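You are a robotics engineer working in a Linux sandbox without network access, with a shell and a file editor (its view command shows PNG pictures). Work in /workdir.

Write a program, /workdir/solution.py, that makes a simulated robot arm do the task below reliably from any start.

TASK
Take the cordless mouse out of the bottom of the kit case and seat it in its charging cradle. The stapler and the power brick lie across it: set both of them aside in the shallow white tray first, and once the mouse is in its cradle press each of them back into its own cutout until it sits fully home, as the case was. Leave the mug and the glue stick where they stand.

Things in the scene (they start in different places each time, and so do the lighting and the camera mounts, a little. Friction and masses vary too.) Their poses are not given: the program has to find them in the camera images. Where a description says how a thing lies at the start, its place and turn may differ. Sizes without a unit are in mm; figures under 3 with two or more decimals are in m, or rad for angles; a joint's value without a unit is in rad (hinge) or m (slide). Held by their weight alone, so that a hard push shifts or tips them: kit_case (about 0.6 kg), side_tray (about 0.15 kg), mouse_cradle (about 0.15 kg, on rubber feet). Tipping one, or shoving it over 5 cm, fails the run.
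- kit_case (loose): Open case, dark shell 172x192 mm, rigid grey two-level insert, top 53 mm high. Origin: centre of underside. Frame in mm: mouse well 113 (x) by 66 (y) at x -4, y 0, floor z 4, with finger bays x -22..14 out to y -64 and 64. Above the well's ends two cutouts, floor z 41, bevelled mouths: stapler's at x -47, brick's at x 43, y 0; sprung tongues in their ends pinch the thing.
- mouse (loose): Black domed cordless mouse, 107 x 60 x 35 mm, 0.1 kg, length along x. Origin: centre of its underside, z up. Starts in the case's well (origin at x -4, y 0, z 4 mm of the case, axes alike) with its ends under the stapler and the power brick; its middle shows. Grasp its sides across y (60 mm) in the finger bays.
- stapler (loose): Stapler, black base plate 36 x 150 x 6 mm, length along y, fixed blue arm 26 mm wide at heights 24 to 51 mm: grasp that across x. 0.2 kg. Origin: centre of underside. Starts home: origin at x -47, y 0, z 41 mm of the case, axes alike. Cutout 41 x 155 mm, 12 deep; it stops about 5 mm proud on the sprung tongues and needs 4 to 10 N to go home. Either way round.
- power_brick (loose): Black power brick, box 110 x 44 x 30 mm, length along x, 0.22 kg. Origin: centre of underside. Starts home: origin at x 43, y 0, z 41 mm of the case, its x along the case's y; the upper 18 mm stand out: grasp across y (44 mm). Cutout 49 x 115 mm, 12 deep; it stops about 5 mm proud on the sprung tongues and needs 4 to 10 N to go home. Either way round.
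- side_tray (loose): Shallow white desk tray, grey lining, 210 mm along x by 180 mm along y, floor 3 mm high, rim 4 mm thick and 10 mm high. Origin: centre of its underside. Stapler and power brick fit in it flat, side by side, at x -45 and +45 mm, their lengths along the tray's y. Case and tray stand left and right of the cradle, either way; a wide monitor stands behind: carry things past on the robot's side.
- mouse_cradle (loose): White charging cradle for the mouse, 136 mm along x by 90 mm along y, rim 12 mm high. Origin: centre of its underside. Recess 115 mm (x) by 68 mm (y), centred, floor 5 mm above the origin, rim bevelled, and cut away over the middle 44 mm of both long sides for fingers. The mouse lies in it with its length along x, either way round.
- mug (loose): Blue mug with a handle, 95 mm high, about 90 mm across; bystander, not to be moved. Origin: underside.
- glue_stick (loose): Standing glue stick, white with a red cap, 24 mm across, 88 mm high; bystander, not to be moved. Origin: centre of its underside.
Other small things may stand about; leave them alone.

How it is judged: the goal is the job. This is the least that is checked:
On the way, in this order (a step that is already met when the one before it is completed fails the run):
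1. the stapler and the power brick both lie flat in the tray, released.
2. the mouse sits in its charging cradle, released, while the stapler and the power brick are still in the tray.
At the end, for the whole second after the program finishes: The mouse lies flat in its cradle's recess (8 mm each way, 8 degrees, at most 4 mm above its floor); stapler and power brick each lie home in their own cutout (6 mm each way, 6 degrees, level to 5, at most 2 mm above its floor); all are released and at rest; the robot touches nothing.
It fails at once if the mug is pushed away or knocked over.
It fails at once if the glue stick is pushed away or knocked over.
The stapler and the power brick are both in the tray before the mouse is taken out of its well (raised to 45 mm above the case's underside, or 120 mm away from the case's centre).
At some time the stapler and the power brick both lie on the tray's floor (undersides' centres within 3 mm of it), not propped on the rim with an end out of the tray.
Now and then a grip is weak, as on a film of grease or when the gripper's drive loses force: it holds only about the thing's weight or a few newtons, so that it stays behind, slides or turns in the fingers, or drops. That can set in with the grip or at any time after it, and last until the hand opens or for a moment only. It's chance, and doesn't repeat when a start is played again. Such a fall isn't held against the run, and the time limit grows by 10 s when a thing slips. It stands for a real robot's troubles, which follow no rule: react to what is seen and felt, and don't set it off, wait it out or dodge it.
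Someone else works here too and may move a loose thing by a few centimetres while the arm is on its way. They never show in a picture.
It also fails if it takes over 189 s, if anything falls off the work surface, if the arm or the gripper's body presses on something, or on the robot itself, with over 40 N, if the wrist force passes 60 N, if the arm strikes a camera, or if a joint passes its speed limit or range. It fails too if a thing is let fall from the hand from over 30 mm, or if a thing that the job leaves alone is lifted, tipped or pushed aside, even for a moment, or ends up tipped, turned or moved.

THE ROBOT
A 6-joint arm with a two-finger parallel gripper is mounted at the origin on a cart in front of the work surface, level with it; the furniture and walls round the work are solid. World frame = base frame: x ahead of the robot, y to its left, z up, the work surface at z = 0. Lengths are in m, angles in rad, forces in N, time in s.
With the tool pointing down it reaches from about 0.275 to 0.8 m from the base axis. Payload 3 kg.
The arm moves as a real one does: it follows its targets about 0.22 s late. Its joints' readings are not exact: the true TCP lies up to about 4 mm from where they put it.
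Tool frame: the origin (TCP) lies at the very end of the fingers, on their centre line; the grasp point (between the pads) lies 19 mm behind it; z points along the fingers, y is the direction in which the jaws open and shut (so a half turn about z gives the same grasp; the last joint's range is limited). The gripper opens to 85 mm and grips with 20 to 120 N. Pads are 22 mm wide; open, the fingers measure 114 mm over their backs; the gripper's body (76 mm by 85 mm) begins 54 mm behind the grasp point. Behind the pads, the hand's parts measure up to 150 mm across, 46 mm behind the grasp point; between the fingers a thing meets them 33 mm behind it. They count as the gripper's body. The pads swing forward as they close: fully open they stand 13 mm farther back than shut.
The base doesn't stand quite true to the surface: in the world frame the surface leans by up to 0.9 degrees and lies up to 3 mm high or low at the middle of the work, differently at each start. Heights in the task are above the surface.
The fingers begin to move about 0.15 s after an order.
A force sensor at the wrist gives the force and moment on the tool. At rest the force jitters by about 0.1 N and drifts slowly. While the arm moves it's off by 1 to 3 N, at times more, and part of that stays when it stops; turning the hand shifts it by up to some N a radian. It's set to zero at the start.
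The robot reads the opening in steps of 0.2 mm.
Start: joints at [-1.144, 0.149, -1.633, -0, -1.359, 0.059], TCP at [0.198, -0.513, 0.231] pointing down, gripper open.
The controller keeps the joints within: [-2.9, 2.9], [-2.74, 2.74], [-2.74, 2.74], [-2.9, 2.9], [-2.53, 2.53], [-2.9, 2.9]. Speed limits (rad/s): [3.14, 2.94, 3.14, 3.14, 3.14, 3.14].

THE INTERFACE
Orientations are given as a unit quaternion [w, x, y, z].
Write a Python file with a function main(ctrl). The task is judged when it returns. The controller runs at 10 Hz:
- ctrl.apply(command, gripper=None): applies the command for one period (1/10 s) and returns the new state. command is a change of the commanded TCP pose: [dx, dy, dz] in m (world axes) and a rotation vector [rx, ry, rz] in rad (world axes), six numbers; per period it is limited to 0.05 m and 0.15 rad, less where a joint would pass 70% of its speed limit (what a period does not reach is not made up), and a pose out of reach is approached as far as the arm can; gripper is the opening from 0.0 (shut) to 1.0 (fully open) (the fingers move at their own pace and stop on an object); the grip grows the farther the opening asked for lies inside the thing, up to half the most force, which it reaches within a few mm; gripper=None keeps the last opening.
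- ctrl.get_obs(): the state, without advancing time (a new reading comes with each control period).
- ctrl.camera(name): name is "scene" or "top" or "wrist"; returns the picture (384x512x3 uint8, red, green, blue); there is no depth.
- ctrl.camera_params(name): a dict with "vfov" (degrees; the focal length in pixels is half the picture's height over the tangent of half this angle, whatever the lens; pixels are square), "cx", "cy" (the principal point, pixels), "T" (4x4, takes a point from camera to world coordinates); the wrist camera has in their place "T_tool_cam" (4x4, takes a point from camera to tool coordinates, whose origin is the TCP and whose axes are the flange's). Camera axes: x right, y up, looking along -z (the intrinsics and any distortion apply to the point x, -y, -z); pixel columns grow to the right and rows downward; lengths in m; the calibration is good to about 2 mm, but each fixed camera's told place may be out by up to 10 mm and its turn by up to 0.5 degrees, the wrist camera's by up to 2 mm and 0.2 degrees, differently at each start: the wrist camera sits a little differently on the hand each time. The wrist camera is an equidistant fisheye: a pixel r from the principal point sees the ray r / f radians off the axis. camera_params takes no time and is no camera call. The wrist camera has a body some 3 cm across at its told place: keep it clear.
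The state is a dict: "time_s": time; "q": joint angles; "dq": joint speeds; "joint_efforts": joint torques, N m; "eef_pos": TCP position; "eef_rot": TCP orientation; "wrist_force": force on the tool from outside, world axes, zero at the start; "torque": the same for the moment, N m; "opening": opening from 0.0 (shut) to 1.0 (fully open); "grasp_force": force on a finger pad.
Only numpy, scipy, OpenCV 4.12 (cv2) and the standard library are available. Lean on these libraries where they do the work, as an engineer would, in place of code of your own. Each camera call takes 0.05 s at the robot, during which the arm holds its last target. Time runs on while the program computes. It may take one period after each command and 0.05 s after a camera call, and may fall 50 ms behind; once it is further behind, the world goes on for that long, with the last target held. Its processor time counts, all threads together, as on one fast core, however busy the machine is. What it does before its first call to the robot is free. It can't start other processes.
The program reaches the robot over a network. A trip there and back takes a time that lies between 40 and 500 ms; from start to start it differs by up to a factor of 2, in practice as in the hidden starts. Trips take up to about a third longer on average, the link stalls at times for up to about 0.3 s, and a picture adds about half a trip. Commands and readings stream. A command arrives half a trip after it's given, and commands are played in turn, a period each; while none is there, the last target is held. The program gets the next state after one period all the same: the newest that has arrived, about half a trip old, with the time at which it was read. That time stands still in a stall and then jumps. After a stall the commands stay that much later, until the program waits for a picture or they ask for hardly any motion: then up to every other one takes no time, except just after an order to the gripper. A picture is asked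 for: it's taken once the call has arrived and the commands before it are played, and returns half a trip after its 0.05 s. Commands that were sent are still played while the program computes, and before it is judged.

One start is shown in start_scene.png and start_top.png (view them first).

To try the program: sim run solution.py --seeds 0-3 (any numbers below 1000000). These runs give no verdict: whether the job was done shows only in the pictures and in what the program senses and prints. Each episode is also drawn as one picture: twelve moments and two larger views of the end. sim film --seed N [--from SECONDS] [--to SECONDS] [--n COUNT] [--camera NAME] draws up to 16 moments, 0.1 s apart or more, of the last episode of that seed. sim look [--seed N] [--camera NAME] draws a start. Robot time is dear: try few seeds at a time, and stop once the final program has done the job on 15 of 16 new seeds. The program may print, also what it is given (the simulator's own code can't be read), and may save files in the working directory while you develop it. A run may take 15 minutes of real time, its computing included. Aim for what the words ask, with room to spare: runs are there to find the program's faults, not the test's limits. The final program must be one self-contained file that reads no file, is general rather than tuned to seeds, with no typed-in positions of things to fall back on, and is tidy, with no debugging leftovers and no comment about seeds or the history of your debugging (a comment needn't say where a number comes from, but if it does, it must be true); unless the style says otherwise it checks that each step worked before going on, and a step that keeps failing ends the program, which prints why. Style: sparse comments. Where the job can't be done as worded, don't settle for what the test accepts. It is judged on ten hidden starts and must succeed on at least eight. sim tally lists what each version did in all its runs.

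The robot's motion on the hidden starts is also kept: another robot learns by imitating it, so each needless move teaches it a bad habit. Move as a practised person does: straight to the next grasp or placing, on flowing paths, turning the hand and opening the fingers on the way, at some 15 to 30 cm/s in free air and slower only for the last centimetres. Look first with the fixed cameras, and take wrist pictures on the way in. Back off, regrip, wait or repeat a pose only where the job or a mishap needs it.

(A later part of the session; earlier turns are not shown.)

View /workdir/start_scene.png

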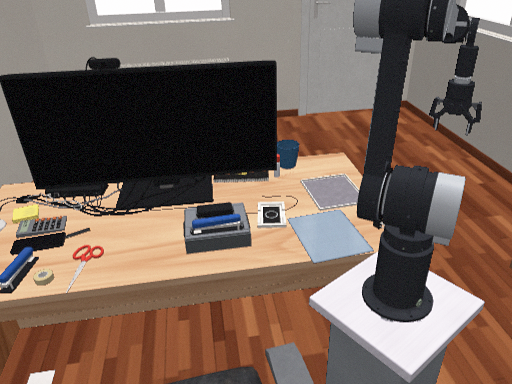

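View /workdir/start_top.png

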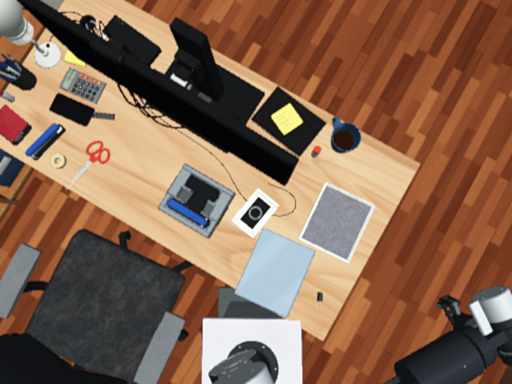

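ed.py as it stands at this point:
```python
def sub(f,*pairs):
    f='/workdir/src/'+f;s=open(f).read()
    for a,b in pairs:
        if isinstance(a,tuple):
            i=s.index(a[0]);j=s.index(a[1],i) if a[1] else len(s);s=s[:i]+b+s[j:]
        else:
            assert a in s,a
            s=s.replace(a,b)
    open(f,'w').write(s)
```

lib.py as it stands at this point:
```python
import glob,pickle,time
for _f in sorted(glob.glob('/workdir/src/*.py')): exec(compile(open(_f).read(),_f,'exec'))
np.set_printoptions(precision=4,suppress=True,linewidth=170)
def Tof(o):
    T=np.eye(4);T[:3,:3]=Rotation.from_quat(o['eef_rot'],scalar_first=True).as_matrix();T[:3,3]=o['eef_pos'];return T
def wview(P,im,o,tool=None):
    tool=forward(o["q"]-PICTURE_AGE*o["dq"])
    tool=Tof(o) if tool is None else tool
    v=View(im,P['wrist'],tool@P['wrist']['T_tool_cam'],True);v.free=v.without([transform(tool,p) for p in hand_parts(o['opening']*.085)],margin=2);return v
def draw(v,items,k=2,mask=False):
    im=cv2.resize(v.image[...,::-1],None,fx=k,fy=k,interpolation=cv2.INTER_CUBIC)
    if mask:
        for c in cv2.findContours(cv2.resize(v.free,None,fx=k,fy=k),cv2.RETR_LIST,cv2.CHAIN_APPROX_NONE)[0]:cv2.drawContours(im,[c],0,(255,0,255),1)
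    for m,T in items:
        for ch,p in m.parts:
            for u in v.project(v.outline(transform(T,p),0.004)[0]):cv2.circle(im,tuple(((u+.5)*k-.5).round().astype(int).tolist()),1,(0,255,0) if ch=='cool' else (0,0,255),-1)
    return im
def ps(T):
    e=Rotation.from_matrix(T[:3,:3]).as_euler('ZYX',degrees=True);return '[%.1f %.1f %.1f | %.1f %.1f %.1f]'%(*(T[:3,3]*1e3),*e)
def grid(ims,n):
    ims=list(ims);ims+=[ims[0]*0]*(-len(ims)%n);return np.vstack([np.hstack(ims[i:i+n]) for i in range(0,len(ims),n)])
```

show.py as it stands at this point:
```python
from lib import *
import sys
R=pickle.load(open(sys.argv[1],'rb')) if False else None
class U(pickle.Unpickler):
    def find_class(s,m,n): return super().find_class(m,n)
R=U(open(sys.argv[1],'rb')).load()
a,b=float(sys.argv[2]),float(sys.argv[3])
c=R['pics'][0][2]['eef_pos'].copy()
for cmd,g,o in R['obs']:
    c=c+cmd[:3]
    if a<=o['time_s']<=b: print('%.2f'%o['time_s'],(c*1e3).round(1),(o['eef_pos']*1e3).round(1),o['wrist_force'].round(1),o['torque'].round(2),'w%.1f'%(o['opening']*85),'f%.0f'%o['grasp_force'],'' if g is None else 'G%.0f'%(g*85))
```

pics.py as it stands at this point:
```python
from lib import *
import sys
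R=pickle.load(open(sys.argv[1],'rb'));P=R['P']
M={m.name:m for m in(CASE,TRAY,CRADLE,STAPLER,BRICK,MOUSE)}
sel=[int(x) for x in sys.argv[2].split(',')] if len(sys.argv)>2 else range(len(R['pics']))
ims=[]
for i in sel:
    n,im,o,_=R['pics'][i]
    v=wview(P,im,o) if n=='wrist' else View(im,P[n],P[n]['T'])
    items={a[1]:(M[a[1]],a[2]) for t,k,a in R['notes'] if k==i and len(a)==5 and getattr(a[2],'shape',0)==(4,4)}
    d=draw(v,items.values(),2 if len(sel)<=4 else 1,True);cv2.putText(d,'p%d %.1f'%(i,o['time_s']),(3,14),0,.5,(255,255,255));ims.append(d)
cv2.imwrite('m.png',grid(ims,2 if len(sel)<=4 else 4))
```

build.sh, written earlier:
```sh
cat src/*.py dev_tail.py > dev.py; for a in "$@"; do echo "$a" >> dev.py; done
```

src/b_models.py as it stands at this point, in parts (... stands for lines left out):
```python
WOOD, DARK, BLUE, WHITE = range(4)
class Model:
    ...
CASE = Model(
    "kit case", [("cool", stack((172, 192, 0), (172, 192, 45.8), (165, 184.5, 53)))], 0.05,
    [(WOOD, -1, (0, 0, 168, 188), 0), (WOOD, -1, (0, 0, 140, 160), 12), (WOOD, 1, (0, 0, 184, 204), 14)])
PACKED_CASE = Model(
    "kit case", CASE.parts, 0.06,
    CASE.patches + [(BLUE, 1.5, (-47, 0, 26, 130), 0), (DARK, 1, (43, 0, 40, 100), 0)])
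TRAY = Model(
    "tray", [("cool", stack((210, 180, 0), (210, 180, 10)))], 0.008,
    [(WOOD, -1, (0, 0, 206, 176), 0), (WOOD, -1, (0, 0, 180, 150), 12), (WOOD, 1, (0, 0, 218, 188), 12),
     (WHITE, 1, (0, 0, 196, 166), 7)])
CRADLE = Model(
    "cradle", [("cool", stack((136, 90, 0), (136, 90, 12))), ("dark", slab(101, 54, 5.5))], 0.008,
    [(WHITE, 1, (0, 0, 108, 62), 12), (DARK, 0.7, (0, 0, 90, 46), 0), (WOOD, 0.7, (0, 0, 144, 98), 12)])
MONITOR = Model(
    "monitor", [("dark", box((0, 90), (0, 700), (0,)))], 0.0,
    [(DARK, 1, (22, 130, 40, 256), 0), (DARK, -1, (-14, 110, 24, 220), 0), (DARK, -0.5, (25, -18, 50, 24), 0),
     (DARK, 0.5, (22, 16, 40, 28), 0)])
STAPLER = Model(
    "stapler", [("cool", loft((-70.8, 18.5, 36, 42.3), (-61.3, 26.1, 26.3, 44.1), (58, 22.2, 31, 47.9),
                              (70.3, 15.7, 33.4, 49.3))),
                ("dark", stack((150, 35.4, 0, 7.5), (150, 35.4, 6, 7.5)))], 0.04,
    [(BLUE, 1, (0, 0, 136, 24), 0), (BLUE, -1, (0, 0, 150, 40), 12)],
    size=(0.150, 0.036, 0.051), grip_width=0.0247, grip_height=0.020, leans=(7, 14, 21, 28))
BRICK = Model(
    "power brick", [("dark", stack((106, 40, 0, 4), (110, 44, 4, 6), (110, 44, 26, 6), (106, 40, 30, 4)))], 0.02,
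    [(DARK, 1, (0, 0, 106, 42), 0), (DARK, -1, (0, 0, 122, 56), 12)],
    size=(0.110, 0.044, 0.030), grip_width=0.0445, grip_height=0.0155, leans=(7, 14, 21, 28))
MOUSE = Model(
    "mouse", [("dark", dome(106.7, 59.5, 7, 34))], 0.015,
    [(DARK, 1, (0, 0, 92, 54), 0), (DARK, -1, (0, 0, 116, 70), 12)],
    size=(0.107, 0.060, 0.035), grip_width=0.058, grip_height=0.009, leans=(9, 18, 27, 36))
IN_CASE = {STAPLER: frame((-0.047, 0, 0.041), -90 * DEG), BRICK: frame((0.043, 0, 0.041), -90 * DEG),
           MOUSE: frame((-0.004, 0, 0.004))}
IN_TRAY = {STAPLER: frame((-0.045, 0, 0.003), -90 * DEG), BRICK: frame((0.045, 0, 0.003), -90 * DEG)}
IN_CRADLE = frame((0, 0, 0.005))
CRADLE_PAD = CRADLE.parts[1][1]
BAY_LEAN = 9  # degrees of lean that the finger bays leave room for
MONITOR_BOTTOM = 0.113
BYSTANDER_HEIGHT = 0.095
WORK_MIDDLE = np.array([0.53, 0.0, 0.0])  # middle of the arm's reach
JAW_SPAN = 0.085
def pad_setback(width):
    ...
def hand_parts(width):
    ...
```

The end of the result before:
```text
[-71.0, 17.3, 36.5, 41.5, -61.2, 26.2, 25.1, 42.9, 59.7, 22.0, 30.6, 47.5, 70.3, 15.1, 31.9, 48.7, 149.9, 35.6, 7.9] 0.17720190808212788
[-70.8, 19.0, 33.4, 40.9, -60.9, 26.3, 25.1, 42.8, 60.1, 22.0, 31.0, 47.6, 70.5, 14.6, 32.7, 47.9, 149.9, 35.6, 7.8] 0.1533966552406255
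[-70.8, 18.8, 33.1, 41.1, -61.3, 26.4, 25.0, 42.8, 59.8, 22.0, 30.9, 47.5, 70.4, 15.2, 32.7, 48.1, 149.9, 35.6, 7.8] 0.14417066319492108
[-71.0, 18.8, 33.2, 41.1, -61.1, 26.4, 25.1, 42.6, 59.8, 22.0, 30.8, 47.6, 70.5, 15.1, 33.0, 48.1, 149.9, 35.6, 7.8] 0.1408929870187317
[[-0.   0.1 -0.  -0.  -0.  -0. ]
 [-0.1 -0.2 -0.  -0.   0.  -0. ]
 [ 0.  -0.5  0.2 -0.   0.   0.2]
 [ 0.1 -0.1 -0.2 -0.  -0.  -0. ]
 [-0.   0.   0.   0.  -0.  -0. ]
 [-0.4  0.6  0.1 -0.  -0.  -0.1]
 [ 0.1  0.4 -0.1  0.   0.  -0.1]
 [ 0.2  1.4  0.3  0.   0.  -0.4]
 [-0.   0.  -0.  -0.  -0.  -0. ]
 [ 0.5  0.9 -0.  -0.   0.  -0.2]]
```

```bash
cd /workdir; python3 - <<'E'
from ed import sub
sub('b_models.py',("(-70.8, 18.5, 36, 42.3), (-61.3, 26.1, 26.3, 44.1), (58, 22.2, 31, 47.9)","(-71, 18.8, 33.2, 41.1), (-61.1, 26.4, 25.1, 42.6), (59.8, 22, 30.8, 47.6)"),("(70.3, 15.7, 33.4, 49.3)","(70.5, 15.1, 33, 48.1)"),("(150, 35.4, 0, 7.5), (150, 35.4, 6, 7.5)","(150, 35.6, 0, 7.8), (150, 35.6, 6, 7.8)"))
E
sh build.sh; sim run dev.py --seeds 17,50,3,26 2>&1 | tee log1.txt | grep -v ' grip \| home '
```

```text
seed 17: ran (41.7 s, 0.5 s of it while the program computed)
  peaks (forces smoothed over 0.04 s; joint_speed as a share of its limit): {'wrist_N': 22.48, 'joint_speed': 0.45}
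  printed:
    3.9 p1 holder kit case [487.9 199.3 2.2 | -25.4 0.2 0.4] q0.82 d [9.3 -3.9 2.2 | 0.4 0.2 0.4]
    5.3 grasp stapler 23.8 2.2806480835424736 [-1.086  1.399  2.779] [ 0.156 -0.144  1.132]
    8.7 p2 holder tray [527.0 -319.8 -3.5 | -28.8 0.0 0.3] q0.99 d [2.2 2.4 -3.5 | 0.3 0.0 0.3]
    8.7 p2 held stapler [482.7 -296.2 53.3 | -119.2 0.3 -0.1] q0.93 d [0.1 -0.1 0.9 | -0.0 0.3 -0.2]
    8.7 release [ 0.488 -0.298  0.018 -2.072  0.001] 0.0 0.01 w 22.2 f 60
    10.2 gap 2.1
    10.5 p3 holder tray [527.2 -319.3 -3.4 | -28.8 -0.0 0.2] q1.00 d [-0.0 0.5 0.1 | -0.0 -0.0 -0.0]
    10.5 p3 thing stapler [487.9 -299.5 -0.1 | -118.9 0.6 -0.7] q0.97 d [1.5 1.0 0.3 | -0.1 0.4 -0.7]
    10.5 seat stapler [ 1.501  1.017  0.349 -0.11   0.822] True
    13.7 p4 holder kit case [487.8 199.7 3.8 | -25.5 0.1 0.2] q0.89 d [-0.2 0.4 1.6 | -0.1 -0.1 -0.1]
    14.9 grasp power brick 43.9 2.0466893166303635 [-2.385  1.82   3.663] [0.13  0.114 1.168]
    18.4 p5 holder tray [527.4 -319.1 -2.7 | -28.8 0.2 0.5] q0.99 d [0.1 0.3 0.7 | -0.0 0.2 0.2]
    18.4 p5 held power brick [562.7 -338.8 69.7 | -118.6 -0.3 0.0] q1.00 d [0.7 0.2 -0.5 | 0.1 -0.5 0.0]
    18.4 release [ 0.567 -0.34   0.013 -2.075 -0.016] 0.0 0.0 w 42.3 f 63
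    19.9 gap 1.8
    20.3 p6 holder tray [527.4 -319.0 -2.4 | -28.8 0.2 0.6] q1.00 d [-0.1 0.1 0.3 | -0.0 -0.0 0.1]
    20.3 p6 thing power brick [567.0 -341.3 0.9 | -118.8 0.5 -0.2] q1.00 d [0.4 0.5 0.5 | -0.1 -0.0 -0.1]
    20.3 seat power brick [ 0.363  0.476  0.461 -0.062  0.074] True
    24.0 p7 holder kit case [492.4 200.6 3.9 | -25.1 -0.1 0.0] q0.97 d [3.7 2.7 0.1 | 0.4 -0.2 -0.2]
    25.7 grasp mouse 57.0 0.5692640221968759 [-0.016  0.353  1.2  ] [ 0.215 -0.187  1.085]
    30.3 p8 holder cradle [562.2 -100.4 0.5 | -14.4 0.0 0.0] q0.97 d [1.6 4.1 0.5 | -0.0 0.0 0.0]
    30.3 p8 held mouse [488.5 -81.2 81.2 | 166.2 28.5 0.5] q0.84 d [-0.4 0.2 -1.5 | 0.5 -0.1 -0.0]
    30.3 release [ 0.567 -0.102  0.012  2.882 -0.49 ] 28.0 10.55 w 53.1 f 61
    35.4 gap 2.4
    35.7 p9 holder cradle [559.5 -99.7 -0.2 | -14.0 0.1 0.2] q0.79 d [-2.8 0.0 -0.8 | 0.4 0.1 0.2]
    35.7 p9 thing mouse [560.8 -100.2 3.8 | 167.2 0.2 -0.1] q0.69 d [-1.3 0.1 -1.0 | 1.2 0.3 0.1]
    35.7 p9 search mouse [568.5 -102.8 2.8 | 166.8 -4.7 4.3] q0.74 d [-9.5 0.8 -1.9 | 0.8 -4.6 4.5]
    35.7 seat mouse [ 9.474 -0.839 -1.9    0.814  6.444] False
    40.1 p10 holder cradle [562.5 -100.6 2.3 | -13.9 -0.0 0.1] q0.76 d [3.1 -0.1 2.6 | 0.1 -0.1 -0.1]
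    40.1 p10 thing mouse [568.4 -102.2 5.3 | 165.7 -4.4 4.6] q0.80 d [3.4 -0.7 -0.4 | -1.2 0.2 0.1]
    Stopped: the hand does not fit between the monitor and the place it has to go.
    d/run_9f02fee7.pkl
seed 50: ran (65.18 s, 0.53 s of it while the program computed)
  peaks (forces smoothed over 0.04 s; joint_speed as a share of its limit): {'wrist_N': 36.94, 'joint_speed': 0.39}
  printed:
    2.7 p1 holder kit case [544.4 -192.2 -6.0 | -13.5 0.2 0.2] q0.83 d [6.3 11.0 -6.0 | -0.1 0.2 0.2]
    4.1 grasp stapler 24.5 2.0460996427573264 [ 2.18  -0.338  2.162] [ 0.292 -0.437  1.197]
    7.7 p2 holder tray [604.5 349.9 -0.4 | -28.5 0.3 -0.0] q1.00 d [-1.8 -1.2 -0.4 | 0.3 0.3 -0.0]
    7.7 p2 held stapler [564.3 368.2 54.0 | -118.7 -0.7 -0.1] q0.96 d [0.6 -1.2 1.3 | -0.1 -0.6 -0.1]
    7.7 release [ 0.567  0.373  0.023 -2.066 -0.255] 0.0 0.01 w 22.2 f 60
    9.3 gap 1.0
    9.6 p3 holder tray [604.3 350.2 -1.3 | -28.5 0.1 0.1] q0.99 d [-0.3 0.1 -0.9 | -0.0 -0.2 0.1]
    9.6 p3 thing stapler [564.9 371.4 3.2 | -118.4 -0.8 -0.6] q0.96 d [0.2 0.2 1.4 | 0.1 -1.0 -0.5]
    9.6 seat stapler [0.183 0.199 1.401 0.139 1.08 ] True
    13.3 p4 holder kit case [543.5 -191.6 -4.6 | -13.7 0.3 -0.1] q0.88 d [-1.0 0.4 1.4 | -0.2 0.0 -0.3]
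    14.5 grasp power brick 43.6 9.519794136285782 [-3.211  0.83  13.024] [ 0.168 -1.06   1.209]
    18.2 p5 holder tray [604.3 350.8 -1.0 | -28.5 0.1 0.1] q0.94 d [-0.3 0.5 0.3 | -0.0 -0.0 -0.1]
    18.2 p5 held power brick [639.9 325.6 73.0 | -118.6 0.1 -0.1] q0.96 d [0.1 -1.0 -1.0 | -0.2 0.0 -0.0]
    18.2 release [ 0.646  0.331  0.018 -2.065 -0.245] 0.0 0.0 w 42.3 f 64
    20.1 gap 0.5
    20.4 p6 holder tray [604.2 350.8 -0.5 | -28.5 0.4 0.0] q0.96 d [-0.2 -0.0 0.4 | 0.0 0.3 -0.0]
    20.4 p6 thing power brick [643.7 329.0 2.4 | -118.6 -0.4 -0.6] q0.99 d [0.3 0.1 0.3 | -0.1 -0.5 -0.2]
    20.4 seat power brick [ 0.342  0.136  0.264 -0.117  0.541] True
    24.1 p7 holder kit case [544.8 -192.3 -3.3 | -13.4 0.4 0.2] q0.99 d [1.4 -0.4 1.3 | 0.3 0.1 0.3]
    26.3 grasp mouse 56.8 0.6822639587335289 [ 0.339 -0.77   1.087] [ 0.527 -0.309  1.13 ]
    29.4 p8 holder cradle [435.1 146.4 0.8 | -35.9 -0.0 -0.0] q0.98 d [2.5 -0.0 0.8 | -0.1 -0.0 -0.0]
    29.4 p8 held mouse [431.7 144.0 52.0 | -35.3 -0.1 0.0] q0.86 d [-0.6 -1.0 -1.1 | 0.3 -0.0 0.0]
    29.4 release [ 0.439  0.145  0.012 -0.632  0.157] 0.0 0.01 w 52.9 f 61
    31.0 gap 1.0
    31.3 p9 holder cradle [434.8 146.1 1.2 | -35.7 0.1 -0.0] q0.89 d [-0.0 -0.4 0.4 | 0.2 0.1 0.0]
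    31.3 p9 thing mouse [435.0 146.7 5.1 | -35.8 0.2 -0.1] q0.73 d [-0.2 0.6 -1.1 | -0.1 0.1 -0.1]
    31.3 p9 search mouse [434.5 147.0 4.4 | -34.6 4.4 -3.5] q0.81 d [-0.8 0.6 -1.8 | 1.1 4.3 -3.5]
    31.3 seat mouse [-0.768  0.582 -1.816  1.121  5.509] True
    34.1 p10 holder tray [604.6 350.7 -0.6 | -28.5 0.4 -0.0] q0.96 d [0.5 0.1 -0.1 | -0.1 0.1 -0.1]
    34.1 p10 thing power brick [644.3 329.7 1.9 | -118.5 -0.2 -0.7] q0.99 d [-0.8 -0.2 -0.4 | 0.1 0.3 0.0]
    35.5 grasp power brick 43.6 8.794126063585281 [-0.827 -1.321  5.519] [0.095 0.371 1.35 ]
    39.5 p11 holder kit case [542.7 -190.7 -4.4 | -13.5 0.0 0.0] q0.84 d [-2.3 1.0 -1.1 | -0.1 -0.4 -0.2]
    39.5 p11 held power brick [580.8 -205.3 84.4 | -103.9 -0.1 0.1] q0.96 d [0.8 -1.1 -1.0 | -0.1 -0.2 -0.0]
    39.5 release [ 0.586 -0.198  0.053 -1.805 -0.249] 0.0 0.0 w 42.3 f 62
    41.8 gap 0.4
    42.1 p12 holder kit case [542.7 -190.5 -4.2 | -13.5 -0.0 0.1] q0.84 d [-0.1 0.3 0.2 | 0.1 -0.0 0.0]
    42.1 p12 thing power brick [584.4 -201.8 37.3 | -103.6 -0.3 -0.6] q0.94 d [1.3 0.1 0.5 | -0.1 -0.3 -0.6]
    42.1 seat power brick [ 1.27   0.149  0.46  -0.125  0.658] True
    45.6 p13 holder tray [604.6 350.4 -1.3 | -28.5 0.2 0.1] q0.94 d [0.2 -0.3 -0.6 | 0.0 -0.3 0.1]
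    45.6 p13 thing stapler [565.4 371.9 2.7 | -118.4 -0.4 -0.4] q0.96 d [-0.4 0.0 -0.6 | -0.0 0.5 0.3]
    46.9 grasp stapler 23.8 3.0564261977633578 [-0.912  1.319  0.697] [-0.449  1.155  1.335]
    50.8 p14 holder kit case [543.2 -191.0 -5.9 | -13.4 -0.1 0.1] q0.85 d [0.6 -0.4 -1.8 | 0.0 -0.1 0.0]
    50.8 p14 held stapler [491.8 -177.3 90.0 | -103.4 -0.0 -0.3] q0.84 d [1.6 -1.8 1.3 | 0.2 -0.1 -0.2]
    50.8 release [ 0.5   -0.177  0.055 -1.808 -0.247] 0.0 0.0 w 22.2 f 61
    52.7 gap 4.7
    53.0 p15 holder kit case [543.1 -191.0 -3.8 | -13.4 -0.1 -0.1] q0.68 d [-0.1 -0.1 2.2 | 0.0 -0.0 -0.2]
    53.0 p15 thing stapler [498.0 -181.1 38.4 | -103.7 -0.5 -0.7] q0.93 d [0.9 0.9 1.2 | -0.3 -0.4 -0.8]
    53.0 seat stapler [ 0.867  0.924  1.199 -0.327  0.88 ] False
    54.5 p16 holder kit case [543.5 -192.7 -8.3 | -13.3 0.1 0.1] q0.86 d [0.8 -1.6 -4.6 | 0.1 0.2 0.2]
    54.5 p16 thing stapler [499.0 -182.4 32.8 | -103.6 -0.0 -1.0] q0.95 d [-0.8 0.4 -1.1 | 0.0 0.3 -0.2]
    57.6 pushgap 3.2
    58.0 p17 holder kit case [542.9 -191.8 -5.1 | -13.3 -0.0 0.1] q0.83 d [-0.8 0.8 3.3 | -0.1 -0.1 0.1]
    58.0 p17 thing stapler [498.2 -181.4 36.3 | -103.6 -0.1 -1.0] q0.96 d [0.1 -0.2 0.4 | 0.0 -0.1 -0.0]
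    58.0 seat stapler [ 0.142  1.068  0.37  -0.309  1.02 ] False
    59.2 p18 holder kit case [543.4 -192.0 -5.4 | -13.2 0.0 0.3] q0.86 d [0.5 -0.1 -0.3 | 0.1 0.1 0.1]
    59.2 p18 thing stapler [498.9 -181.9 35.9 | -103.6 0.2 -1.0] q0.95 d [-0.0 0.2 -0.2 | -0.0 0.1 0.0]
    62.3 pushgap 0.3
    62.7 p19 holder kit case [543.2 -191.7 -4.9 | -13.3 0.0 0.2] q0.85 d [-0.3 0.2 0.5 | -0.1 -0.0 -0.1]
    62.7 p19 thing stapler [498.4 -181.4 36.4 | -103.5 0.0 -1.0] q0.95 d [0.0 -0.3 0.3 | 0.1 -0.0 0.0]
    62.7 seat stapler [ 0.143  1.027  0.26  -0.216  0.964] True
    Done: the mouse is in its cradle, and the stapler and the power brick are home.
    d/run_a837fd27.pkl
seed 3: ran (59.38 s, 0.62 s of it while the program computed)
  peaks (forces smoothed over 0.04 s; joint_speed as a share of its limit): {'wrist_N': 33.02, 'joint_speed': 0.33}; upsets: ['side_tray was moved 25 mm at 6.6 s']
  printed:
    2.8 p1 holder kit case [548.7 -243.1 -4.6 | -39.8 -0.0 0.2] q0.82 d [-9.6 8.8 -4.6 | -0.3 -0.0 0.2]
    4.2 grasp stapler 23.8 1.1267318224446399 [-0.391  0.92   1.679] [ 0.118 -0.299  1.103]
    7.8 p2 holder tray [540.0 341.8 -1.1 | -26.7 0.0 0.4] q1.00 d [-19.4 9.1 -1.1 | -0.0 0.0 0.4]
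    7.8 p2 held stapler [511.5 340.7 50.0 | -116.7 -0.3 -0.0] q0.96 d [0.9 -0.1 -1.1 | -0.0 -0.2 0.0]
    7.8 release [ 0.501  0.364  0.023 -2.036 -0.132] 0.0 0.0 w 22.2 f 60
    9.9 gap -0.9
    10.2 p3 holder tray [539.9 341.9 -0.6 | -26.7 0.0 0.2] q0.99 d [-0.1 0.0 0.5 | 0.0 -0.0 -0.2]
    10.2 p3 thing stapler [499.9 361.7 0.3 | -116.7 -0.3 0.6] q0.94 d [0.3 0.4 -2.1 | -0.0 -0.5 0.6]
    10.2 seat stapler [ 0.291  0.375 -2.097 -0.035  0.761] True
    14.1 p4 holder kit case [549.2 -243.5 -4.2 | -39.9 -0.1 0.4] q0.87 d [0.6 -0.0 0.5 | -0.1 -0.1 0.2]
    15.4 grasp power brick 43.6 4.798697456717491 [ 2.744 -1.278  6.223] [0.763 0.444 1.292]
    19.3 p5 holder tray [539.9 342.1 -2.7 | -26.7 0.0 0.2] q0.93 d [-0.1 0.2 -2.1 | -0.1 0.0 0.0]
    19.3 p5 held power brick [578.1 315.4 69.9 | -116.8 -0.6 -0.1] q0.96 d [1.4 -0.0 0.0 | 0.1 -0.8 0.0]
    19.3 release [ 0.581  0.323  0.013 -2.039 -0.017] 0.0 0.0 w 42.3 f 64
    20.8 gap 3.0
    21.1 p6 holder tray [540.1 341.8 -2.4 | -26.8 -0.0 0.3] q0.89 d [0.3 -0.2 0.3 | -0.0 -0.1 0.1]
    21.1 p6 thing power brick [580.1 322.7 1.7 | -116.8 0.3 0.0] q1.00 d [-1.0 -0.7 1.1 | -0.1 -0.0 -0.0]
    21.1 seat power brick [-0.969 -0.661  1.056 -0.056  0.018] True
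    24.9 p7 holder kit case [550.6 -243.6 -4.2 | -39.8 -0.5 0.0] q0.98 d [1.2 0.8 -0.0 | 0.1 -0.4 -0.4]
    26.7 grasp mouse 57.3 0.23509232308242645 [0.376 0.432 0.434] [ 0.008 -0.641  1.081]
    31.2 p8 holder cradle [535.0 9.4 -2.1 | -45.0 0.0 0.0] q0.93 d [2.8 -0.7 -2.1 | 0.9 0.0 0.0]
    31.2 p8 held mouse [532.8 10.0 52.7 | 134.1 -0.3 0.0] q0.46 d [0.0 -0.8 -0.6 | 0.7 -0.3 0.0]
    31.2 p8 heldsearch mouse [532.6 6.0 45.6 | 133.4 -1.6 0.0] q0.94 d [-2.7 2.1 -7.8 | -0.0 -1.7 -0.0]
    31.2 release [ 0.537  0.01   0.016  2.357 -0.186] 0.0 0.02 w 52.6 f 60
    34.0 gap -5.0
    34.3 p9 holder cradle [535.1 9.5 -2.5 | -45.0 -0.2 -0.0] q0.86 d [-0.0 0.1 -0.4 | -0.0 -0.2 -0.0]
    34.3 p9 thing mouse [534.7 11.8 0.0 | 135.2 -2.2 0.2] q0.62 d [1.9 -1.4 -2.5 | 0.2 -2.4 0.2]
    34.3 p9 search mouse [534.5 13.1 0.9 | 135.4 -4.2 -2.5] q0.82 d [2.9 -2.2 -1.6 | 0.5 -4.4 -2.5]
    34.3 seat mouse [-2.943  2.178 -1.598  0.466  5.043] True
    37.0 p10 holder tray [540.7 344.1 -3.0 | -26.8 -0.3 -0.2] q0.84 d [-0.5 2.3 -0.7 | -0.1 -0.3 -0.5]
    37.0 p10 thing power brick [580.5 324.4 1.5 | -116.8 0.3 0.2] q1.00 d [0.6 0.2 0.3 | 0.0 0.4 -0.1]
    38.4 grasp power brick 43.6 6.268786713480949 [-1.156 -1.182  7.003] [ 0.217 -0.074  1.263]
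    42.6 p11 holder kit case [550.6 -242.6 -5.0 | -39.8 0.0 0.3] q0.85 d [-0.6 0.8 -0.8 | -0.0 0.5 0.3]
    42.6 p11 held power brick [579.5 -270.6 84.7 | -129.7 0.6 0.1] q0.95 d [-0.4 0.2 -0.3 | 0.1 0.4 -0.0]
    42.6 release [ 0.583 -0.27   0.049  0.875 -0.001] 0.0 0.37 w 42.3 f 62
    44.7 gap 2.4
    45.0 p12 holder kit case [550.6 -242.5 -4.4 | -39.8 0.0 0.3] q0.82 d [-0.0 0.1 0.6 | -0.0 0.0 -0.0]
    45.0 p12 thing power brick [583.9 -270.5 38.3 | -129.8 0.5 0.3] q0.95 d [-0.0 0.5 1.7 | 0.0 0.2 0.3]
    45.0 seat power brick [-0.001  0.483  1.655  0.045  0.362] True
    48.8 p13 holder tray [541.0 343.9 -2.7 | -26.7 -0.3 0.1] q0.98 d [0.4 -0.1 0.4 | 0.1 0.0 0.3]
    48.8 p13 thing stapler [500.8 363.4 -2.8 | -116.5 0.4 1.1] q0.97 d [0.3 -0.0 -0.8 | 0.3 0.7 0.2]
    50.1 grasp stapler 24.0 0.055673210736131296 [-0.292 -0.114 -0.068] [ 0.072 -0.048  1.085]
    54.1 p14 holder kit case [550.7 -243.1 -4.2 | -39.8 0.0 0.3] q0.84 d [0.5 -0.4 0.2 | -0.0 0.0 0.0]
    54.1 p14 held stapler [509.0 -210.7 92.0 | -129.7 0.4 0.0] q0.85 d [0.2 0.1 1.8 | -0.1 0.3 0.2]
    54.1 release [ 0.515 -0.212  0.055  0.878  0.123] 0.0 0.0 w 22.4 f 61
    56.7 gap -1.0
    57.0 p15 holder kit case [550.2 -242.9 -4.3 | -39.6 -0.1 0.4] q0.86 d [-0.6 -0.2 -0.2 | 0.2 -0.1 0.1]
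    57.0 p15 thing stapler [514.6 -214.2 36.8 | -129.8 0.4 0.3] q0.92 d [0.3 1.4 0.2 | -0.2 0.1 0.3]
    57.0 seat stapler [ 0.309  1.352  0.188 -0.195  0.277] True
    Done: the mouse is in its cradle, and the stapler and the power brick are home.
    d/run_f88a0006.pkl
seed 26: ran (60.32 s, 0.56 s of it while the program computed)
  peaks (forces smoothed over 0.04 s; joint_speed as a share of its limit): {'wrist_N': 34.64, 'joint_speed': 0.34}
  printed:
    4.1 p1 holder kit case [510.0 244.1 -4.8 | -35.8 -0.0 -0.2] q0.83 d [10.2 1.3 -4.8 | -0.3 -0.0 -0.2]
    5.5 grasp stapler 24.5 1.389823704957962 [-2.228  1.302  2.713] [0.497 0.152 1.512]
    9.0 p2 holder tray [524.1 -266.1 -1.9 | -19.7 0.0 -0.2] q1.00 d [6.0 0.5 -1.9 | 0.6 0.0 -0.2]
    9.0 p2 held stapler [472.6 -248.4 52.4 | -110.3 -1.6 -0.2] q0.89 d [2.3 -0.9 0.9 | 0.1 -1.5 -0.2]
    9.0 release [ 0.483 -0.249  0.019 -1.915 -0.024] 0.0 0.01 w 22.2 f 62
    10.2 gap 4.9
    10.5 p3 holder tray [523.8 -265.7 -1.4 | -19.7 -0.0 -0.1] q1.00 d [-0.4 0.2 0.6 | -0.0 -0.0 0.0]
    10.5 p3 thing stapler [483.3 -251.9 1.1 | -110.1 -0.9 -0.4] q0.97 d [0.6 2.2 -0.5 | -0.4 -0.8 -0.4]
    10.5 seat stapler [ 0.617  2.215 -0.535 -0.353  0.871] True
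    13.5 p4 holder kit case [507.6 243.4 -4.9 | -35.7 0.1 -0.5] q0.89 d [-1.6 -1.9 -0.2 | 0.1 0.2 -0.3]
    14.8 grasp power brick 43.9 1.9721690565347672 [ 4.064 -3.948  2.966] [ 0.395 -0.222  1.208]
    18.2 p5 holder tray [524.7 -265.5 -1.7 | -19.7 0.0 -0.1] q1.00 d [0.8 0.5 -0.4 | 0.0 0.0 0.0]
    18.2 p5 held power brick [563.6 -278.1 71.9 | -109.6 -0.1 0.0] q1.00 d [-0.6 0.4 -0.3 | -0.0 0.2 0.0]
    18.2 release [ 0.567 -0.281  0.014 -1.914  0.006] 0.0 0.0 w 42.3 f 63
    20.0 gap 0.7
    20.3 p6 holder tray [524.0 -265.5 -0.9 | -19.7 0.0 -0.2] q0.99 d [-0.7 -0.2 0.9 | -0.1 -0.0 -0.1]
    20.3 p6 thing power brick [566.6 -282.0 2.4 | -109.7 -0.4 -0.0] q1.00 d [1.1 0.7 0.3 | -0.0 -0.2 0.0]
    20.3 seat power brick [ 1.108  0.652  0.304 -0.021  0.192] True
    25.7 p7 holder kit case [508.6 243.0 -9.4 | -35.0 0.1 -0.1] q0.99 d [1.1 0.3 -4.4 | 0.7 -0.0 0.4]
    27.6 grasp mouse 57.7 4.379251931314041 [1.259 1.522 3.524] [-0.356  0.823  1.006]
    30.4 p8 holder cradle [575.0 -83.3 0.0 | -31.7 0.0 -0.0] q0.93 d [-0.2 0.1 0.0 | 0.7 0.0 -0.0]
    30.4 p8 held mouse [512.0 -40.8 78.4 | -34.4 -24.8 1.1] q0.95 d [2.9 -1.1 3.5 | -1.6 -0.7 -0.0]
    31.6 p9 holder cradle [574.3 -83.7 -1.6 | -32.4 -0.0 -0.0] q0.87 d [-0.4 -0.7 -1.6 | -0.7 -0.0 -0.0]
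    31.6 p9 held mouse [519.2 -52.6 61.9 | -32.1 -19.6 0.5] q0.80 d [-0.4 0.1 0.5 | -0.3 0.4 0.0]
    31.6 release [ 0.58  -0.086  0.006  2.608 -0.501] -20.0 6.76 w 55.0 f 63
    36.0 gap 1.1
    36.3 p10 holder cradle [574.9 -81.9 -0.8 | -31.1 -0.0 -0.1] q0.89 d [-0.4 1.8 0.8 | 1.3 -0.0 -0.1]
    36.3 p10 thing mouse [578.4 -84.2 4.7 | -32.0 -0.5 -0.1] q0.82 d [4.2 -0.2 0.5 | -0.9 -0.5 -0.0]
    36.3 seat mouse [ 4.185 -0.171  0.528 -0.872  0.456] True
    39.4 p11 holder tray [523.1 -266.1 -0.8 | -19.8 -0.0 -0.3] q0.99 d [-0.6 -0.9 0.1 | -0.1 -0.0 -0.1]
    39.4 p11 thing power brick [565.3 -283.4 1.7 | -109.8 -0.7 -0.0] q1.00 d [0.8 -0.1 -0.9 | 0.1 -0.2 -0.0]
    40.8 grasp power brick 43.6 5.432656779885292 [0.259 0.936 7.11 ] [ 0.39  -0.14   1.185]
    44.5 p12 holder kit case [505.1 242.6 -4.6 | -35.8 -0.0 -0.4] q0.85 d [-2.7 -2.3 4.7 | -0.8 -0.1 -0.3]
    44.5 p12 held power brick [540.4 212.0 77.1 | -124.9 -0.3 -0.2] q1.00 d [-0.3 -0.5 -0.9 | 0.1 0.2 -0.0]
    44.5 release [ 0.54   0.217  0.05   0.945 -0.01 ] 0.0 0.01 w 42.3 f 64
    46.6 gap 1.3
    46.9 p13 holder kit case [506.6 242.5 -4.1 | -35.9 -0.0 -0.2] q0.74 d [1.4 0.8 0.5 | -0.1 0.0 0.2]
    46.9 p13 thing power brick [540.5 218.1 37.6 | -125.9 -0.0 0.2] q0.94 d [0.0 -1.3 0.7 | 0.0 0.2 0.2]
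    46.9 seat power brick [ 0.043 -1.277  0.712  0.044  0.261] True
    49.8 p14 holder tray [523.0 -267.1 -2.2 | -19.7 0.2 -0.5] q0.98 d [0.3 -1.0 -1.5 | 0.1 0.2 -0.2]
    49.8 p14 thing stapler [482.0 -254.1 -0.9 | -109.9 -0.7 0.3] q0.95 d [1.0 -0.2 -1.3 | 0.2 0.6 0.9]
    51.3 grasp stapler 24.0 0.0114046043597682 [-0.018  0.094  0.053] [ 0.273 -0.444  1.176]
    55.1 p15 holder kit case [506.7 242.2 -4.6 | -35.9 0.0 -0.2] q0.84 d [0.2 -0.2 -0.5 | 0.0 0.0 -0.0]
    55.1 p15 held stapler [468.2 266.6 89.7 | -125.9 -0.1 0.0] q0.92 d [-1.2 -0.5 1.4 | 0.0 0.1 0.0]
    55.1 release [ 0.468  0.269  0.054  0.944 -0.005] 0.0 0.0 w 22.4 f 61
    57.7 gap 0.7
    58.0 p16 holder kit case [506.5 242.2 -4.2 | -36.1 0.0 -0.3] q0.86 d [-0.2 -0.2 0.4 | -0.2 0.0 -0.2]
    58.0 p16 thing stapler [468.2 270.2 37.5 | -126.0 -0.8 0.3] q0.92 d [0.1 -0.5 0.6 | 0.1 -0.5 0.4]
    58.0 seat stapler [ 0.128 -0.456  0.623  0.144  0.59 ] True
    Done: the mouse is in its cradle, and the stapler and the power brick are home.
    d/run_59173e89.pkl
seed 3 drawn, picture: /workdir/pics/film_11_3.png
seed 17 drawn, picture: /workdir/pics/film_11_17.png
seed 26 drawn, picture: /workdir/pics/film_11_26.png
seed 50 drawn, picture: /workdir/pics/film_11_50.png
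4 run
```

```bash
cd /workdir; cat > t9.py <<'E'
from lib import *
import sys
for f in sys.argv[1:]:
  R=pickle.load(open(f,'rb'));print(f)
  for t,k,a in R['notes']:
    if a[0]=='holder':
        _,im,o,j=R['pics'][k];vel=(forward(o['q']+o['dq']*.01)-forward(o['q']))[:3,3]*100
        if np.linalg.norm(vel)>.003 or 1:print(k,a[1],ps(a[2]),'v',(vel*1e3).round(),'dq',o['dq'].round(2),'dt %.2f %.2f %.2f'%(R['obs'][j-1][2]['time_s']-R['obs'][j-2][2]['time_s'],o['time_s']-R['obs'][j-1][2]['time_s'],R['obs'][j][2]['time_s']-o['time_s'] if j<len(R['obs']) else 0))
E
python3 t9.py d/run_a837fd27.pkl d/run_59173e89.pkl; python3 show.py d/run_59173e89.pkl 8.4 10.6; python3 pics.py d/run_9f02fee7.pkl 9,10; cp m.png m2.png;  python3 pics.py d/run_f88a0006.pkl 8,9; python3 -c "
import cv2,numpy as np;cv2.imwrite('m.png',np.vstack([cv2.imread('m2.png'),cv2.imread('m.png')]))"
```

View /workdir/m.png

```text
d/run_a837fd27.pkl
1 kit case [544.4 -192.2 -6.0 | -13.5 0.2 0.2] v [ 14.   9. -23.] dq [0.02 0.04 0.   0.02 0.05 0.02] dt 0.10 0.18 0.10
2 tray [604.5 349.9 -0.4 | -28.5 0.3 -0.0] v [  6.  13. -38.] dq [0.01 0.07 0.02 0.   0.06 0.01] dt 0.10 0.22 0.11
3 tray [604.3 350.2 -1.3 | -28.5 0.1 0.1] v [1. 1. 2.] dq [ 0. -0.  0. -0.  0. -0.] dt 0.09 0.18 0.17
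4 kit case [543.5 -191.6 -4.6 | -13.7 0.3 -0.1] v [ 11.  13. -33.] dq [ 0.03  0.08  0.04  0.    0.   -0.01] dt 0.10 0.16 0.10
5 tray [604.3 350.8 -1.0 | -28.5 0.1 0.1] v [  0.   9. -33.] dq [ 0.01  0.07  0.03 -0.    0.    0.01] dt 0.10 0.18 0.10
6 tray [604.2 350.8 -0.5 | -28.5 0.4 0.0] v [1. 0. 1.] dq [-0. -0.  0.  0. -0. -0.] dt 0.10 0.17 0.16
7 kit case [544.8 -192.3 -3.3 | -13.4 0.4 0.2] v [ -2. -15. -39.] dq [-0.04  0.08 -0.    0.02  0.07 -0.08] dt 0.09 0.18 0.10
8 cradle [435.1 146.4 0.8 | -35.9 -0.0 -0.0] v [ -0.  12. -33.] dq [ 0.03  0.08  0.   -0.01  0.06  0.05] dt 0.10 0.23 0.09
9 cradle [434.8 146.1 1.2 | -35.7 0.1 -0.0] v [1. 0. 1.] dq [-0. -0.  0.  0. -0.  0.] dt 0.10 0.18 0.16
10 tray [604.6 350.7 -0.6 | -28.5 0.4 -0.0] v [  1.  21. -35.] dq [0.03 0.06 0.01 0.01 0.06 0.05] dt 0.10 0.16 0.10
11 kit case [542.7 -190.7 -4.4 | -13.5 0.0 0.0] v [  6.  -2. -31.] dq [ 0.    0.08  0.04 -0.    0.   -0.  ] dt 0.10 0.17 0.10
12 kit case [542.7 -190.5 -4.2 | -13.5 -0.0 0.1] v [ 0.  1. -0.] dq [ 0.  0.  0. -0. -0. -0.] dt 0.10 0.16 0.17
13 tray [604.6 350.4 -1.3 | -28.5 0.2 0.1] v [  6.  12. -30.] dq [ 0.01  0.07  0.02 -0.01  0.04  0.01] dt 0.10 0.17 0.10
14 kit case [543.2 -191.0 -5.9 | -13.4 -0.1 0.1] v [  1.  -8. -26.] dq [-0.01  0.07  0.03  0.    0.   -0.03] dt 0.10 0.25 0.10
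15 kit case [543.1 -191.0 -3.8 | -13.4 -0.1 -0.1] v [-0.  0. -1.] dq [ 0.  0. -0.  0.  0. -0.] dt 0.10 0.16 0.16
16 kit case [543.5 -192.7 -8.3 | -13.3 0.1 0.1] v [ -4.   2. -26.] dq [ 0.02  0.04 -0.01 -0.02  0.03  0.02] dt 0.10 0.26 0.09
17 kit case [542.9 -191.8 -5.1 | -13.3 -0.0 0.1] v [0. 0. 0.] dq [ 0. -0. -0. -0.  0. -0.] dt 0.10 0.24 0.10
18 kit case [543.4 -192.0 -5.4 | -13.2 0.0 0.3] v [-0.  1. -0.] dq [ 0. -0. -0.  0. -0. -0.] dt 0.10 0.28 0.10
19 kit case [543.2 -191.7 -4.9 | -13.3 0.0 0.2] v [-2.  0. -0.] dq [ 0.    0.    0.   -0.   -0.01  0.  ] dt 0.10 0.17 0.10
d/run_59173e89.pkl
1 kit case [510.0 244.1 -4.8 | -35.8 -0.0 -0.2] v [  6.  14. -27.] dq [ 0.02  0.07  0.02 -0.    0.04  0.03] dt 0.09 0.19 0.09
2 tray [524.1 -266.1 -1.9 | -19.7 0.0 -0.2] v [  7. -10. -34.] dq [-0.01  0.07  0.01 -0.    0.06 -0.02] dt 0.11 0.18 0.10
3 tray [523.8 -265.7 -1.4 | -19.7 -0.0 -0.1] v [ 2.  3. -0.] dq [-0.    0.    0.    0.01  0.    0.  ] dt 0.12 0.18 0.17
4 kit case [507.6 243.4 -4.9 | -35.7 0.1 -0.5] v [ 12.  22. -24.] dq [ 0.03  0.05  0.02 -0.    0.06  0.02] dt 0.09 0.20 0.09
5 tray [524.7 -265.5 -1.7 | -19.7 0.0 -0.1] v [  1.  -7. -32.] dq [-0.01  0.08  0.04 -0.    0.   -0.  ] dt 0.10 0.21 0.10
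6 tray [524.0 -265.5 -0.9 | -19.7 0.0 -0.2] v [3. 6. 0.] dq [ 0.01 -0.   -0.   -0.   -0.    0.  ] dt 0.09 0.17 0.18
7 kit case [508.6 243.0 -9.4 | -35.0 0.1 -0.1] v [  3.   4. -10.] dq [ 0.    0.02  0.   -0.    0.02 -0.02] dt 0.10 0.32 0.11
8 cradle [575.0 -83.3 0.0 | -31.7 0.0 -0.0] v [ -6. -10. -34.] dq [-0.03  0.06 -0.04 -0.12  0.08  0.09] dt 0.09 0.41 0.15
9 cradle [574.3 -83.7 -1.6 | -32.4 -0.0 -0.0] v [ 2. -2. -8.] dq [-0.01  0.03  0.02  0.01  0.   -0.01] dt 0.09 0.18 0.11
10 cradle [574.9 -81.9 -0.8 | -31.1 -0.0 -0.1] v [-7. -4. -3.] dq [ 0.    0.   -0.    0.02 -0.03 -0.01] dt 0.09 0.22 0.19
11 tray [523.1 -266.1 -0.8 | -19.8 -0.0 -0.3] v [  5.   3. -28.] dq [0.   0.07 0.03 0.01 0.   0.04] dt 0.09 0.17 0.10
12 kit case [505.1 242.6 -4.6 | -35.8 -0.0 -0.4] v [ 11.  26. -26.] dq [0.03 0.06 0.02 0.01 0.06 0.03] dt 0.10 0.18 0.11
13 kit case [506.6 242.5 -4.1 | -35.9 -0.0 -0.2] v [-1. -1. -1.] dq [ 0.  0. -0. -0. -0. -0.] dt 0.10 0.18 0.12
14 tray [523.0 -267.1 -2.2 | -19.7 0.2 -0.5] v [  7. -14. -31.] dq [-0.02  0.08  0.02  0.    0.05 -0.02] dt 0.10 0.27 0.09
15 kit case [506.7 242.2 -4.6 | -35.9 0.0 -0.2] v [  1.  18. -25.] dq [0.03 0.06 0.01 0.   0.04 0.03] dt 0.10 0.33 0.11
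16 kit case [506.5 242.2 -4.2 | -36.1 0.0 -0.3] v [1. 1. 1.] dq [ 0. -0.  0.  0.  0. -0.] dt 0.10 0.19 0.10
8.42 [ 464.2 -225.8   93.2] [ 443.  -155.6  120.2] [-1.3  1.2 -1.7] [0.   0.05 0.01] w22.2 f62 
8.51 [ 470.6 -238.5   82.8] [ 448.  -178.8  117.7] [-0.4 -0.1 -2.1] [-0.04  0.02 -0.01] w22.2 f62 
8.61 [ 473.8 -244.6   75.2] [ 455.  -201.4  110.4] [ 0.5 -0.1 -2.5] [-0.06 -0.01  0.01] w22.2 f62 
8.72 [ 474.8 -246.6   71.2] [ 461.9 -221.    99.4] [ 0.1 -0.7 -2. ] [-0.06 -0.02 -0.01] w22.2 f62 
8.81 [ 475.4 -247.6   67.9] [ 466.3 -232.6   90.4] [ 0.5 -1.3 -3.3] [-0.07 -0.03  0.02] w22.2 f62 
8.91 [ 475.8 -248.4   64.5] [ 469.9 -240.4   82.4] [ 0.2 -1.  -3.1] [-0.04 -0.01  0.01] w22.2 f62 
9.02 [ 476.  -248.9   62.1] [ 472.7 -244.8   75.4] [ 0.2  0.3 -2.1] [-0.   -0.01 -0.01] w22.2 f62 
9.30 [ 476.9 -249.    59. ] [ 475.4 -248.4   64.5] [-0.  0. -3.] [ 0.   -0.01  0.01] w22.2 f62 
9.39 [ 479.6 -249.2   49.9] [ 475.8 -248.8   63.4] [-0.4 -0.1 -2.2] [ 0.    0.   -0.01] w22.2 f62 
9.50 [ 482.6 -249.5   38.4] [ 476.6 -249.8   61.4] [ 0.   0.4 -1.5] [0.01 0.   0.01] w22.2 f62 
9.59 [ 483.1 -249.5   29.2] [ 478.  -250.9   57. ] [ 0.3  0.3 -1.9] [-0.03  0.01 -0.01] w22.2 f62 
9.69 [ 483.1 -249.5   24.7] [ 480.3 -250.4   48.6] [-0.5  1.  -2. ] [-0.01 -0.01 -0.  ] w22.2 f62 
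9.79 [ 483.1 -249.5   21.8] [ 481.7 -250.2   38.9] [-0.7  0.9 -2.6] [-0.02 -0.01  0.01] w22.2 f62 
9.89 [ 483.1 -249.5   19.8] [ 482.2 -250.    31.3] [-0.2 -0.1 -3.3] [-0.02  0.01  0.02] w22.2 f62 
10.00 [ 483.1 -249.5   19.6] [ 483.  -250.1   26.5] [ 0.2  0.8 -2.8] [-0.04  0.    0.  ] w22.2 f62 
10.10 [ 483.1 -249.5   19.4] [ 483.7 -250.3   24.1] [-4.6  2.4 22.5] [0.63 0.68 0.03] w22.2 f65 
10.19 [ 483.1 -249.5   24.2] [ 483.9 -250.4   24.1] [-6.6  3.3 26.8] [0.8  0.88 0.05] w22.2 f66 G41
10.29 [ 483.1 -249.5   24.2] [ 484.  -250.4   24. ] [-7.9  4.  29.9] [0.9  1.1  0.03] w22.2 f66 
10.38 [ 483.1 -249.5   24.2] [ 484.3 -250.6   23.8] [-0.7 -0.4 -1. ] [-0.01  0.06  0.01] w27.0 f0 
10.50 [ 483.1 -249.5   24.2] [ 484.7 -250.7   23.8] [ 0.2 -0.   0.4] [-0.03 -0.02 -0.01] w40.6 f0
```

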